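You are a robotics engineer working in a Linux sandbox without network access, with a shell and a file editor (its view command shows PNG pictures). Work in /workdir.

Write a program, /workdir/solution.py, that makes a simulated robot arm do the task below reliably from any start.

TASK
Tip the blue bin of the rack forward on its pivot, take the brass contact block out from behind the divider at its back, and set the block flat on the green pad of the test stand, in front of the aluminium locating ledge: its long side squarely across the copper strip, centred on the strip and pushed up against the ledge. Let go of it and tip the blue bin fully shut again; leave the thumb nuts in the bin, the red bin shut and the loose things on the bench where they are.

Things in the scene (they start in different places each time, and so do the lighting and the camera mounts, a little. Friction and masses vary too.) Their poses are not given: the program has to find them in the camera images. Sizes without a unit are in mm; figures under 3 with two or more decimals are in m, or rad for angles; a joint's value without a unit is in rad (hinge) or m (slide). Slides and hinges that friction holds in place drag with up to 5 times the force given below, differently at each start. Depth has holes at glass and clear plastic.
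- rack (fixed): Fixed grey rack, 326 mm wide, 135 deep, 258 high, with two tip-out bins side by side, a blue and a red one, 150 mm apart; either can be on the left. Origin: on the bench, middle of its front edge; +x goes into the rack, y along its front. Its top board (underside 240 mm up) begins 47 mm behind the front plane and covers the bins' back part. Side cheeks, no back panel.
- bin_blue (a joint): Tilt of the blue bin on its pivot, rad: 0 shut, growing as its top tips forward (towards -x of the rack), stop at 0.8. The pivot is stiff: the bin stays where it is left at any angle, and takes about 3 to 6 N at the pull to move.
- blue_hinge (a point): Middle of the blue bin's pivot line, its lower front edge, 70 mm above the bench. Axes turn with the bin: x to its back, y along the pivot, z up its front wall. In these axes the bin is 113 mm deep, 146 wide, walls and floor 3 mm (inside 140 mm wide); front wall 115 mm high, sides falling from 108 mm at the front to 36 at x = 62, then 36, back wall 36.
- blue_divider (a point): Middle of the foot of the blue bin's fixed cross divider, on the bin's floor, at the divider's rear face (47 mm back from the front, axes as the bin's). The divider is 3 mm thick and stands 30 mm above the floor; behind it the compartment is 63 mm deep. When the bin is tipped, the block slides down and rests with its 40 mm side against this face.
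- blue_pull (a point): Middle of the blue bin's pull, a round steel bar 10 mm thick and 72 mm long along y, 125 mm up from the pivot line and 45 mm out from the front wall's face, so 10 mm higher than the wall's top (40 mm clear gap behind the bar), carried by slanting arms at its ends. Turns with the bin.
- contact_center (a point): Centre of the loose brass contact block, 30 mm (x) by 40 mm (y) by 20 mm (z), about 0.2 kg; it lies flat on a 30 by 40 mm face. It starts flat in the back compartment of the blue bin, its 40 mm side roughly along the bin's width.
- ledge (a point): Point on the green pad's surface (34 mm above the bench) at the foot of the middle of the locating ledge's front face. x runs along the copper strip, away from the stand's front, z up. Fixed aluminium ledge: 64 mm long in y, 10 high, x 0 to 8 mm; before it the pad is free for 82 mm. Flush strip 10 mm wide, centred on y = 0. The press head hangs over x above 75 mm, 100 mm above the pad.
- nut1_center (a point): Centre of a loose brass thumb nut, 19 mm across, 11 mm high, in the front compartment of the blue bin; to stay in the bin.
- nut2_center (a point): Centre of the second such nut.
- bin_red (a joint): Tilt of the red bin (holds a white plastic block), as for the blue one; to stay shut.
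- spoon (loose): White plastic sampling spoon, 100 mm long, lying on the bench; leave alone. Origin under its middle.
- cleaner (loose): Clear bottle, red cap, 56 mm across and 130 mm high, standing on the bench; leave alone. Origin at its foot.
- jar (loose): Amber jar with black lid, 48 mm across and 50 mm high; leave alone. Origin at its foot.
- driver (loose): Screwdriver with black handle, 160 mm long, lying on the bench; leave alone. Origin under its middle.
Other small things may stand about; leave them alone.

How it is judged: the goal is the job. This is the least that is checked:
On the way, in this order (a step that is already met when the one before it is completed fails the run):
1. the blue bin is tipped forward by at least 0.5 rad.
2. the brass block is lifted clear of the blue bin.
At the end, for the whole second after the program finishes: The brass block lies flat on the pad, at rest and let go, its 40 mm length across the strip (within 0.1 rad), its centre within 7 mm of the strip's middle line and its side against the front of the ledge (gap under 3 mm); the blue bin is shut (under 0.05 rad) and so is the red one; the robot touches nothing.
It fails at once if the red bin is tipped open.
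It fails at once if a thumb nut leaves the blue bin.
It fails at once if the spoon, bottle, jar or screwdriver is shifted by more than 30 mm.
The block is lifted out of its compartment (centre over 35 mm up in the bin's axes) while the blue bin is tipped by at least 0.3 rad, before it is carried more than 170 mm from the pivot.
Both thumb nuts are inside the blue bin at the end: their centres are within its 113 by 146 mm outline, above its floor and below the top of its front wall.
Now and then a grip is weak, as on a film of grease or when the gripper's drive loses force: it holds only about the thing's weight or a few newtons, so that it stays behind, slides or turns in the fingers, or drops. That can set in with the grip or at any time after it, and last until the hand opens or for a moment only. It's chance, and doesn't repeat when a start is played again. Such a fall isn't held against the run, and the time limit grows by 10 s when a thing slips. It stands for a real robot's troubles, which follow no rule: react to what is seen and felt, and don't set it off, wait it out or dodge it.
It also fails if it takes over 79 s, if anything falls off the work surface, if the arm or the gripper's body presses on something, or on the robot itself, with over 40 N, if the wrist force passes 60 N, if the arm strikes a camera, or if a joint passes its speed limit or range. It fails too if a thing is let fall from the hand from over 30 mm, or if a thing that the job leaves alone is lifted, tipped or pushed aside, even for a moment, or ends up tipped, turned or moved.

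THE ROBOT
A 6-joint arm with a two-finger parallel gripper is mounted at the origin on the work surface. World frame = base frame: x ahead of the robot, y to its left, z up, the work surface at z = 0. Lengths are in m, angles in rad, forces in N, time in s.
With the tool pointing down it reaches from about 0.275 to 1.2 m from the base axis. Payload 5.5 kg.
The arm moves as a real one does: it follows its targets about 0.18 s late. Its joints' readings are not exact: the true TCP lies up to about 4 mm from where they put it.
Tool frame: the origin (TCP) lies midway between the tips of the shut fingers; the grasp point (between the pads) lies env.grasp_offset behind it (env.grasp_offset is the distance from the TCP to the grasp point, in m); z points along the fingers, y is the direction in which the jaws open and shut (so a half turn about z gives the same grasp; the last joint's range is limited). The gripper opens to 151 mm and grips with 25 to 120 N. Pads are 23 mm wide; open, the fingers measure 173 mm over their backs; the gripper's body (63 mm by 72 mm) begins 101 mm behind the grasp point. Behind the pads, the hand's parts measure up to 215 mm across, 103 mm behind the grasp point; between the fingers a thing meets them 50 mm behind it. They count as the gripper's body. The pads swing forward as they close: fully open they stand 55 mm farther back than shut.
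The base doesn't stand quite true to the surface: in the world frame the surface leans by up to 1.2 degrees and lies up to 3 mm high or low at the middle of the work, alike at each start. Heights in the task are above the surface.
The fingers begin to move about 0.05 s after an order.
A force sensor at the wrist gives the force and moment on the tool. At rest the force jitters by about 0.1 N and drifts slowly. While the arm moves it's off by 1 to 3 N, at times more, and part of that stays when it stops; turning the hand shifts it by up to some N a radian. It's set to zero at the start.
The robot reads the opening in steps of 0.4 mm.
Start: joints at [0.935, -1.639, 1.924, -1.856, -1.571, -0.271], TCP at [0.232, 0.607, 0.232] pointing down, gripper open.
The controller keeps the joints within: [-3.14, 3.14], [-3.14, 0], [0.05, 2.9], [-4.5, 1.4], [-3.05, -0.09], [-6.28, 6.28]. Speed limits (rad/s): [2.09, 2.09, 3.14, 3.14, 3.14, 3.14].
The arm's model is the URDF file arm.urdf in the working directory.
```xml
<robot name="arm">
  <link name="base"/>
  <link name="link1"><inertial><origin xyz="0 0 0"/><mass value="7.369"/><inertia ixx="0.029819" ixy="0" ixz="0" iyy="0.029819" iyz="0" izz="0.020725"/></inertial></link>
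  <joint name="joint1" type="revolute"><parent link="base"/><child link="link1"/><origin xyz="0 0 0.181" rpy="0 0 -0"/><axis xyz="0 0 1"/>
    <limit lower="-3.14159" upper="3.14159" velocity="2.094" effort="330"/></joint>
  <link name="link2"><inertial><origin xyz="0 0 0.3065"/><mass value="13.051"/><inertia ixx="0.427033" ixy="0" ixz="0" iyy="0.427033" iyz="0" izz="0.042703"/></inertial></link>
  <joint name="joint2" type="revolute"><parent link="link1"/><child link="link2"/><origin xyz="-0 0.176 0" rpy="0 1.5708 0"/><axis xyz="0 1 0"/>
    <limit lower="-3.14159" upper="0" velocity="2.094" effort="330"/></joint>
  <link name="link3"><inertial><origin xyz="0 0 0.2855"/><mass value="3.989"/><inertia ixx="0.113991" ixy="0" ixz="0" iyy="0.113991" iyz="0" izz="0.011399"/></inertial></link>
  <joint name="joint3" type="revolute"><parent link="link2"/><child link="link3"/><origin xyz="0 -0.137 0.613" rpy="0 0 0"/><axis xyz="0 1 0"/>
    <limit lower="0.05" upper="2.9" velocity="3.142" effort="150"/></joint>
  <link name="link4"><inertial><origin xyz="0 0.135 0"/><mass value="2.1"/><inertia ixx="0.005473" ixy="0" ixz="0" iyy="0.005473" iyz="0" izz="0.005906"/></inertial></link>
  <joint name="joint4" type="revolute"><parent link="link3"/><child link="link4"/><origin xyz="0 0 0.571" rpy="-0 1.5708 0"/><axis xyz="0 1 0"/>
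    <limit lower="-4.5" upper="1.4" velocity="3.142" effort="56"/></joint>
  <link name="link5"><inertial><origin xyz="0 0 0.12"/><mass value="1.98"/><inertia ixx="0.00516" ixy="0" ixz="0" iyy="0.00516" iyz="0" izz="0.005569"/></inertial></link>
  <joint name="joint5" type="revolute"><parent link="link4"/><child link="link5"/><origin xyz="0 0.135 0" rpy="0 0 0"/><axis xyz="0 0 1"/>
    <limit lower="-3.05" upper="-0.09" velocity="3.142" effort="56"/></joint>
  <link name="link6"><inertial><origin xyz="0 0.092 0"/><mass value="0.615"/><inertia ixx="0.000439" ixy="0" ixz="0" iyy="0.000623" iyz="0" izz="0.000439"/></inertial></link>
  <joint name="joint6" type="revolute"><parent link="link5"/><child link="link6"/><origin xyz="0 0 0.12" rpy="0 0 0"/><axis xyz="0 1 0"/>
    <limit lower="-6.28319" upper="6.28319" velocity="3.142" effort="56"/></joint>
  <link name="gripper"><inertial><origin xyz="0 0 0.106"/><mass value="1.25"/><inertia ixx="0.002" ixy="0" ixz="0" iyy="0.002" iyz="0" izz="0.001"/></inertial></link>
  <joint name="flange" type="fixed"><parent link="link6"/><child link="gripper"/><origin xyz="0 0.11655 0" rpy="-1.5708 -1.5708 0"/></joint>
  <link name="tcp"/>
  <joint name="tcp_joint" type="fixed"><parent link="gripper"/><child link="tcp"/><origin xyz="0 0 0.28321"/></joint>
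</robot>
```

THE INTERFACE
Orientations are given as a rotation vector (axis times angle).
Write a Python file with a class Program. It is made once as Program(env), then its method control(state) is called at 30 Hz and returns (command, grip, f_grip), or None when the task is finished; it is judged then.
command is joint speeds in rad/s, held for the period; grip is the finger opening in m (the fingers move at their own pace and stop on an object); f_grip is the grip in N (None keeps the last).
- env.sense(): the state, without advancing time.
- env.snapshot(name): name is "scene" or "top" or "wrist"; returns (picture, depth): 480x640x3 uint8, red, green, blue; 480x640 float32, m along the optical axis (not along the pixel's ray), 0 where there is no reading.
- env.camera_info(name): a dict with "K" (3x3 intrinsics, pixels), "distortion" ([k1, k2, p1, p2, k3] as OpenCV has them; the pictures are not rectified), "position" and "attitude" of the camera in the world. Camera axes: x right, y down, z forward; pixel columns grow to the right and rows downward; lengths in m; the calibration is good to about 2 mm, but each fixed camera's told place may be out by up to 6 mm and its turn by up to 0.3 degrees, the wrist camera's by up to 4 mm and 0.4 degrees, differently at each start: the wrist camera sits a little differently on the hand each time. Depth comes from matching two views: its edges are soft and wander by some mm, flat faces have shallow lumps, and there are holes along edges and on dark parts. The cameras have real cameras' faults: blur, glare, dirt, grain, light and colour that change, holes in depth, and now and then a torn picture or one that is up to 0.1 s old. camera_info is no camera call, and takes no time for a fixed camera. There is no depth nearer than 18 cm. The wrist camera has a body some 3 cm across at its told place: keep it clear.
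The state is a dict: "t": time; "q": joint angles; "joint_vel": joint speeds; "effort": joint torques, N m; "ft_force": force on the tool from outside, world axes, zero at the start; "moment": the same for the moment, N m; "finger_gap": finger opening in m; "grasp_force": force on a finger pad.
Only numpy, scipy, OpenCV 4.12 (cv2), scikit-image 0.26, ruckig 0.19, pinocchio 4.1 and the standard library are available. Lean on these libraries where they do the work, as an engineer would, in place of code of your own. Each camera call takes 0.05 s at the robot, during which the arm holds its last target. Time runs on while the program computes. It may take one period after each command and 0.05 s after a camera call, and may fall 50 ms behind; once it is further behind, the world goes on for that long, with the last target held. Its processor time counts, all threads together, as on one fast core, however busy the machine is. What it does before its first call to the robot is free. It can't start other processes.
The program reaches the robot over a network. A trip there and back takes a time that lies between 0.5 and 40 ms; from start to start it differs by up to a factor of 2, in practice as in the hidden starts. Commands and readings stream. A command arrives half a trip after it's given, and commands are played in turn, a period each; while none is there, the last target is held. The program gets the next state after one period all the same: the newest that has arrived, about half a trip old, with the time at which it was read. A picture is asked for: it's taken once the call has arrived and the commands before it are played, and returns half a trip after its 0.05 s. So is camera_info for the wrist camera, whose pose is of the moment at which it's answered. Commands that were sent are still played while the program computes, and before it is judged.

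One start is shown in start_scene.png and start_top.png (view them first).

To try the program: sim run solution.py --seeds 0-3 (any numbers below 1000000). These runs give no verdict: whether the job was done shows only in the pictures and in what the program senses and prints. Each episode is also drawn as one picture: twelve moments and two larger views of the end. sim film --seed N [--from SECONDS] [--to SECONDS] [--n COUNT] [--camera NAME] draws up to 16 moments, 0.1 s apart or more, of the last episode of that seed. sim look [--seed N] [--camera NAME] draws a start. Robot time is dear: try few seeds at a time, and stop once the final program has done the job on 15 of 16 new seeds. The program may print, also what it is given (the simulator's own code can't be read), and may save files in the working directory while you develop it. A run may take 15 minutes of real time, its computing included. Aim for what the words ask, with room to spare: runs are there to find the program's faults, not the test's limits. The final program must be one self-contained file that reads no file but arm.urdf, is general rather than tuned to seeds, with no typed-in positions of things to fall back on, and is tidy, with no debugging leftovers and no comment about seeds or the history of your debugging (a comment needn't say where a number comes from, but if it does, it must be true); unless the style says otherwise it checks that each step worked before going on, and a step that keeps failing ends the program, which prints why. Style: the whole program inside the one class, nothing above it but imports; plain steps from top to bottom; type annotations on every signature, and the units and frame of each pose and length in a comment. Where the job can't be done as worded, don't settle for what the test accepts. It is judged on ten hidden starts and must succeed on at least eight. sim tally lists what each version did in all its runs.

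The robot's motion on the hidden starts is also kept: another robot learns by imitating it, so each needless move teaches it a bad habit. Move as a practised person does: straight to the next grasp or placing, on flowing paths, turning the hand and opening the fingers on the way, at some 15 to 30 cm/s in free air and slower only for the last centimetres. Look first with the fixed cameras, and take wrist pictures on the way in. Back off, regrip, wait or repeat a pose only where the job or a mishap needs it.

View /workdir/start_scene.png

View /workdir/start_top.png

```bash
cd /workdir; ls -la; sim --help; sim run --help; sim look --help; sim film --help; nproc; python3 -V
```

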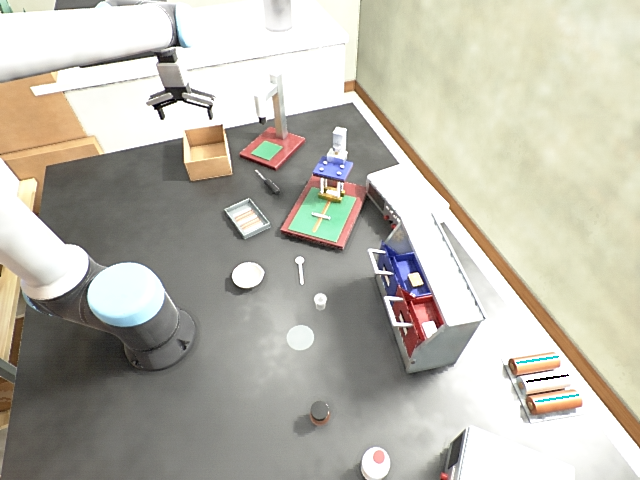

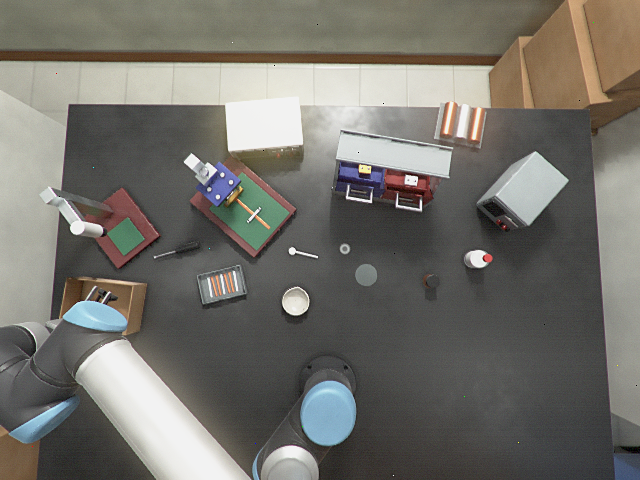

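```text
total 876
drwxr-xr-x  3 agent agent   4096 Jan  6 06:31 .
drwxr-xr-x 23 root  root    4096 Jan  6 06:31 ..
-rw-r--r--  1 agent agent   2863 Jan  1  1970 arm.urdf
drwxr-xr-x  2 agent agent   4096 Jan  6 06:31 pics
-rw-r--r--  1 agent agent 363324 Jan  1  1970 start_scene.png
-rw-r--r--  1 agent agent 512810 Jan  1  1970 start_top.png
usage: sim [-h] {run,look,film,tally} ...

positional arguments:
  {run,look,film,tally}

options:
  -h, --help            show this help message and exit
usage: sim run [-h] [--seeds SEEDS] [--film] program

positional arguments:
  program

options:
  -h, --help     show this help message and exit
  --seeds SEEDS
  --film
usage: sim look [-h] [--seed SEED] [--camera CAMERA]

options:
  -h, --help       show this help message and exit
  --seed SEED
  --camera CAMERA
usage: sim film [-h] [--seed SEED] [--from START] [--to STOP] [--n N]
                [--camera CAMERA]

options:
  -h, --help       show this help message and exit
  --seed SEED
  --from START
  --to STOP
  --n N
  --camera CAMERA
4
Python 3.13.15
```

```bash
cd /workdir; ls pics; mkdir -p d; cat > grab.py <<'E'
import numpy as np, pickle, time, os, glob
class Program:
    def __init__(s, env):
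        s.env=env
        out={}
        for n in ("top","scene","wrist"):
            out[n]=[env.snapshot(n) for _ in range(2)]
            out[n+"_info"]=env.camera_info(n)
        out["state"]=env.sense(); out["go"]=env.grasp_offset
        k=len(glob.glob("d/g*.pkl"))
        pickle.dump(out,open(f"d/g{k}.pkl","wb"))
        print(k,out["state"],out["go"],[out[n+"_info"] for n in ("top","scene","wrist")], [a for a in dir(env) if a[0]!='_'])
    def control(s,st): return None
E
time sim run grab.py --seeds 0-0; ls d pics; sim look --seed 1 --camera top; sim tally
```

```text
seed 0: ran (1.62 s)
  peaks (forces smoothed over 0.04 s; joint_speed as a share of its limit): {'wrist_N': 0.03, 'joint_speed': 0.0}
  printed:
    0 {'t': 0.325, 'q': array([ 0.93499763, -1.63869737,  1.92419973, -1.85629924, -1.57079799,
           -0.27100373]), 'joint_vel': array([ 0.00120951, -0.00130231, -0.00113659, -0.00084245, -0.00134336,
           -0.00042311]), 'effort': array([-9.83138398e-02, -3.94997726e+01, -4.73381040e+01, -4.55445394e+00,
            3.67437353e-02,  1.71212786e-03]), 'ft_force': array([-0.03000262,  0.1520771 ,  0.02454811]), 'moment': array([ 0.00277853, -0.01157819, -0.00293168]), 'grasp_force': 0.0, 'finger_gap': 0.15066} 0.018 [{'K': array([[366.35,   0.  , 321.98],
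           [  0.  , 366.46, 233.03],
           [  0.  ,   0.  ,   1.  ]]), 'distortion': array([-0.0326 ,  0.03686, -0.00016, -0.00024, -0.01284]), 'position': array([0.37224324, 0.04360394, 1.26814255]), 'attitude': array([-2.15720272,  2.17097354, -0.15268035])}, {'K': array([[392.13,   0.  , 325.23],
           [  0.  , 391.63, 247.35],
           [  0.  ,   0.  ,   1.  ]]), 'distortion': array([-0.04974,  0.06047,  0.00043,  0.00074, -0.02034]), 'position': array([ 0.240966  , -0.60595576,  1.04425279]), 'attitude': array([-2.45468747,  0.475469  , -0.16103403])}, {'K': array([[392.68,   0.  , 320.91],
           [  0.  , 391.7 , 243.31],
           [  0.  ,   0.  ,   1.  ]]), 'distortion': array([-0.05195,  0.05697,  0.00021,  0.00051, -0.01827]), 'position': array([0.2872698 , 0.6868165 , 0.45563247]), 'attitude': array([ 2.74713532, -0.50466845, -0.09107644])}] ['Unreachable', 'camera_info', 'grasp_offset', 'sense', 'snapshot']
1 run
d:
g0.pkl

pics:
picture: /workdir/pics/look_1.png
version 1, grab.py: 1 runs, on seeds 0; peak wrist force 0 N, highest fall 0 mm, largest shift of a thing to be left alone 0 mm
The program as it stands hasn't run.

real	0m6.263s
user	0m0.026s
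sys	0m0.007s
```

```bash
cd /workdir; sim run grab.py --seeds 1-11 | grep -c ran; ls d pics; cat > mont.py <<'E'
import pickle,cv2,numpy as np
for cam in ("top","scene"):
  for h in (0,1):
    im=[pickle.load(open(f"d/g{k}.pkl","rb"))[cam][0][0][:,:,::-1] for k in range(6*h,6*h+6)]
    cv2.imwrite(f"d/m_{cam}{h}.png",np.vstack([np.hstack(im[i:i+3]) for i in (0,3)]))
E
python3 mont.py
```

View /workdir/d/m_top0.png

View /workdir/d/m_top1.png

View /workdir/d/m_scene0.png

```text
11
d:
g0.pkl
g1.pkl
g10.pkl
g11.pkl
g2.pkl
g3.pkl
g4.pkl
g5.pkl
g6.pkl
g7.pkl
g8.pkl
g9.pkl

pics:
look_1.png
```

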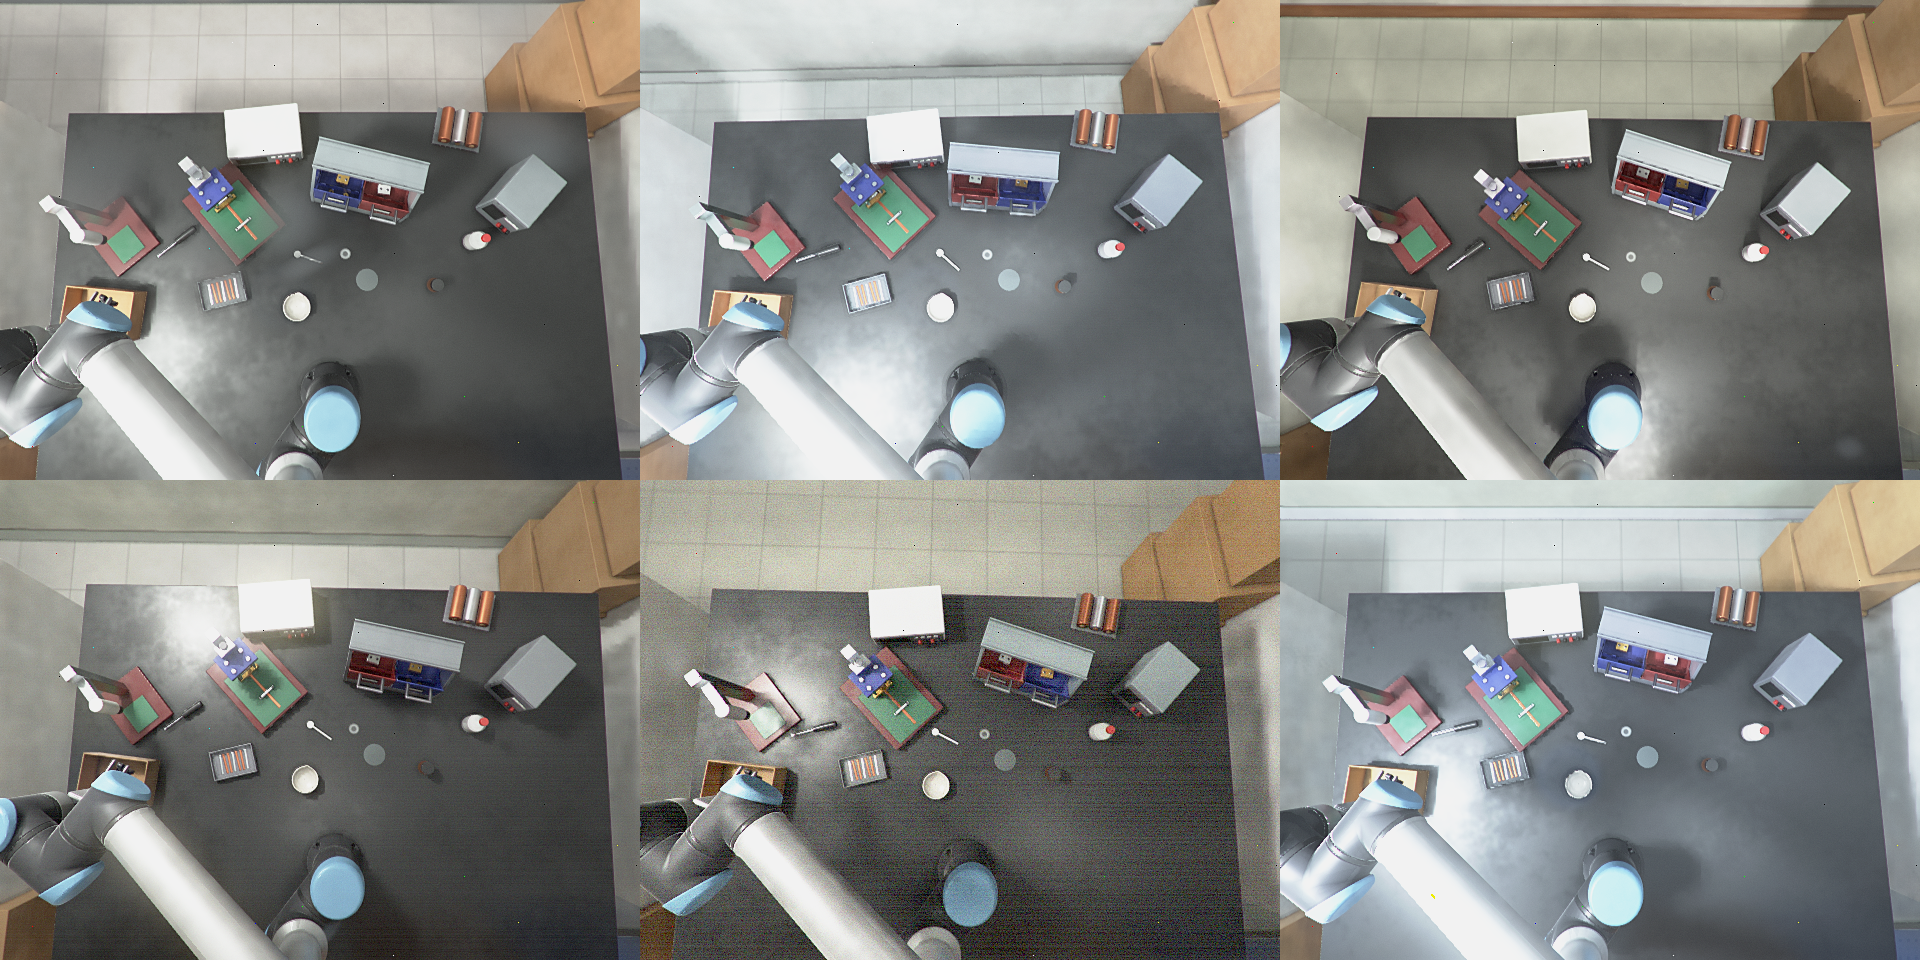

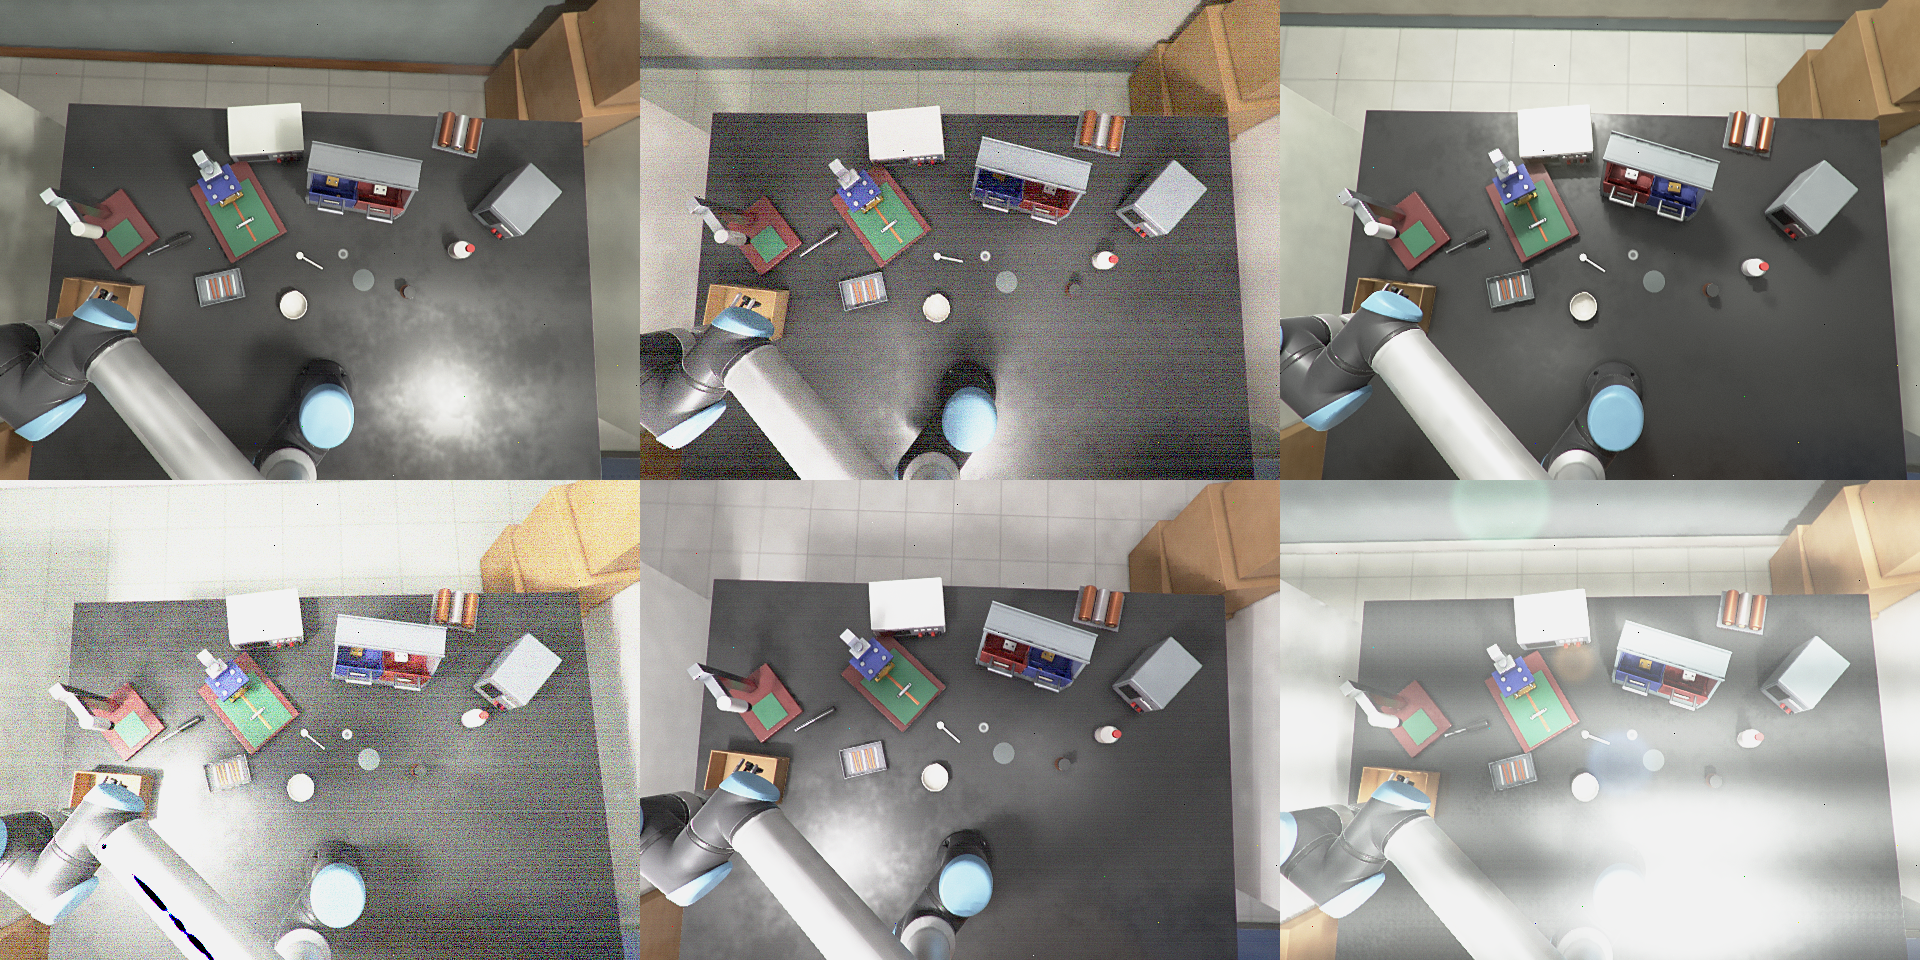

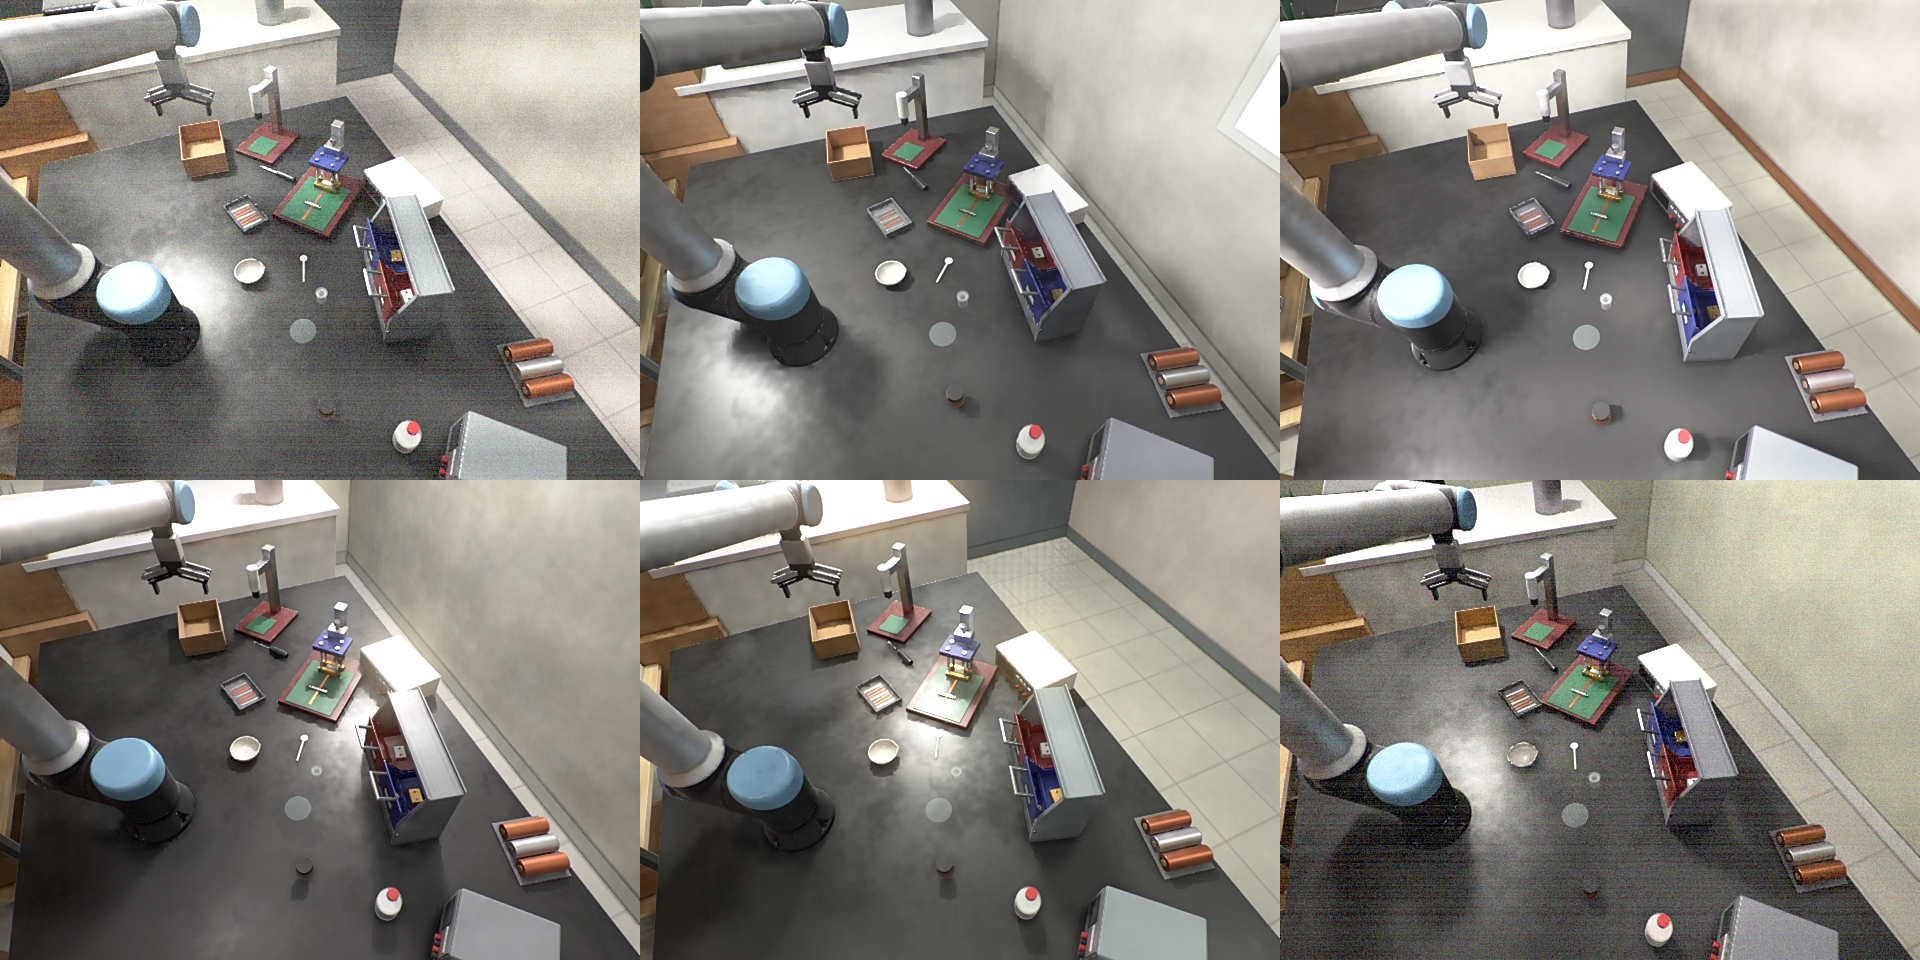

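```bash
cd /workdir; cat > util.py <<'E'
import pickle,cv2,numpy as np
from scipy.spatial.transform import Rotation as Rot
def cloud(dep,info):
    v,u=np.mgrid[:480,:640]
    n=cv2.undistortPoints(np.stack([u,v],-1).reshape(-1,1,2).astype(np.float32),info["K"],info["distortion"]).reshape(480,640,2)
    P=np.dstack([n,np.ones((480,640))])*dep[...,None]
    return P@Rot.from_rotvec(info["attitude"]).as_matrix().T+info["position"]
def cm(z,lo,hi,ok):
    c=cv2.applyColorMap(np.clip((z-lo)/(hi-lo)*255,0,255).astype(np.uint8),cv2.COLORMAP_TURBO); c[~ok]=0; return c
E
cat > v.py <<'E'
from util import *
rows=[]
for k in (0,4):
    g=pickle.load(open(f"d/g{k}.pkl","rb"))
    im,d=g["top"][0]; P=cloud(d,g["top_info"])
    a=im[100:280,170:470,::-1]; b=cm(P[...,2],-.02,.28,d>0)[100:280,170:470]
    rows.append(cv2.resize(np.hstack([a,b]),None,fx=3,fy=3,interpolation=cv2.INTER_NEAREST))
    m=(d>0)&(abs(P[...,2])<.025)
    A=np.c_[P[m][:,:2],np.ones(m.sum())]; z=P[m][:,2]
    for i in range(4):
        c=np.linalg.lstsq(A,z,rcond=None)[0]; r=z-A@c; kk=abs(r)<2.5*r.std(); A=A[kk]; z=z[kk]
    print(c,r.std())
cv2.imwrite("d/v.png",np.vstack(rows))
im,d=g["wrist"][0]; P=cloud(d,g["wrist_info"])
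im2,d2=g["scene"][0]; P2=cloud(d2,g["scene_info"])
cv2.imwrite("d/v2.png",np.vstack([np.hstack([im[...,::-1],cm(P[...,2],-.02,.28,d>0)]),np.hstack([im2[...,::-1],cm(P2[...,2],-.02,.28,d2>0)])]))
import pinocchio as pin
m=pin.buildModelFromUrdf("arm.urdf"); da=m.createData()
for k in range(12):
    g=pickle.load(open(f"d/g{k}.pkl","rb"))
    pin.framesForwardKinematics(m,da,g["state"]["q"]); T=da.oMf[m.getFrameId("tcp")]
    i=g["wrist_info"]
    print(T.actInv(i["position"]).round(4),Rot.from_matrix(T.rotation.T@Rot.from_rotvec(i["attitude"]).as_matrix()).as_rotvec().round(3))
print(T, T.rotation.T@Rot.from_rotvec(i["attitude"]).as_matrix())
E
python3 v.py
```

View /workdir/d/v.png

View /workdir/d/v2.png

```text
[-0.0012461  -0.01167757  0.00525911] 0.00357573406386235
[ 0.00200775 -0.01263744  0.00599567] 0.0036122856329967165
[ 0.0941  0.0233 -0.2236] [-0.277 -0.277  1.552]
[ 0.0941  0.0233 -0.2236] [-0.277 -0.277  1.552]
[ 0.0941  0.0233 -0.2236] [-0.277 -0.277  1.552]
[ 0.0941  0.0233 -0.2236] [-0.277 -0.277  1.552]
[ 0.0941  0.0233 -0.2236] [-0.277 -0.277  1.552]
[ 0.0941  0.0233 -0.2236] [-0.277 -0.277  1.552]
[ 0.0941  0.0233 -0.2236] [-0.277 -0.277  1.552]
[ 0.0941  0.0233 -0.2236] [-0.277 -0.277  1.552]
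[ 0.0941  0.0233 -0.2236] [-0.277 -0.277  1.552]
[ 0.0941  0.0233 -0.2236] [-0.277 -0.277  1.552]
[ 0.0941  0.0233 -0.2236] [-0.277 -0.277  1.552]
[ 0.0941  0.0233 -0.2236] [-0.277 -0.277  1.552]
  R =
    0.356761     0.934196  2.37751e-06
    0.934196    -0.356761 -1.05272e-05
-8.98625e-06  5.97674e-06           -1
  p = 0.231909  0.60724 0.232005
 [[ 1.30159748e-03 -9.38337833e-01 -3.45717249e-01]
 [ 9.99998867e-01  1.48267354e-03 -2.59323688e-04]
 [ 7.55919044e-04 -3.45716520e-01  9.38338700e-01]]
```

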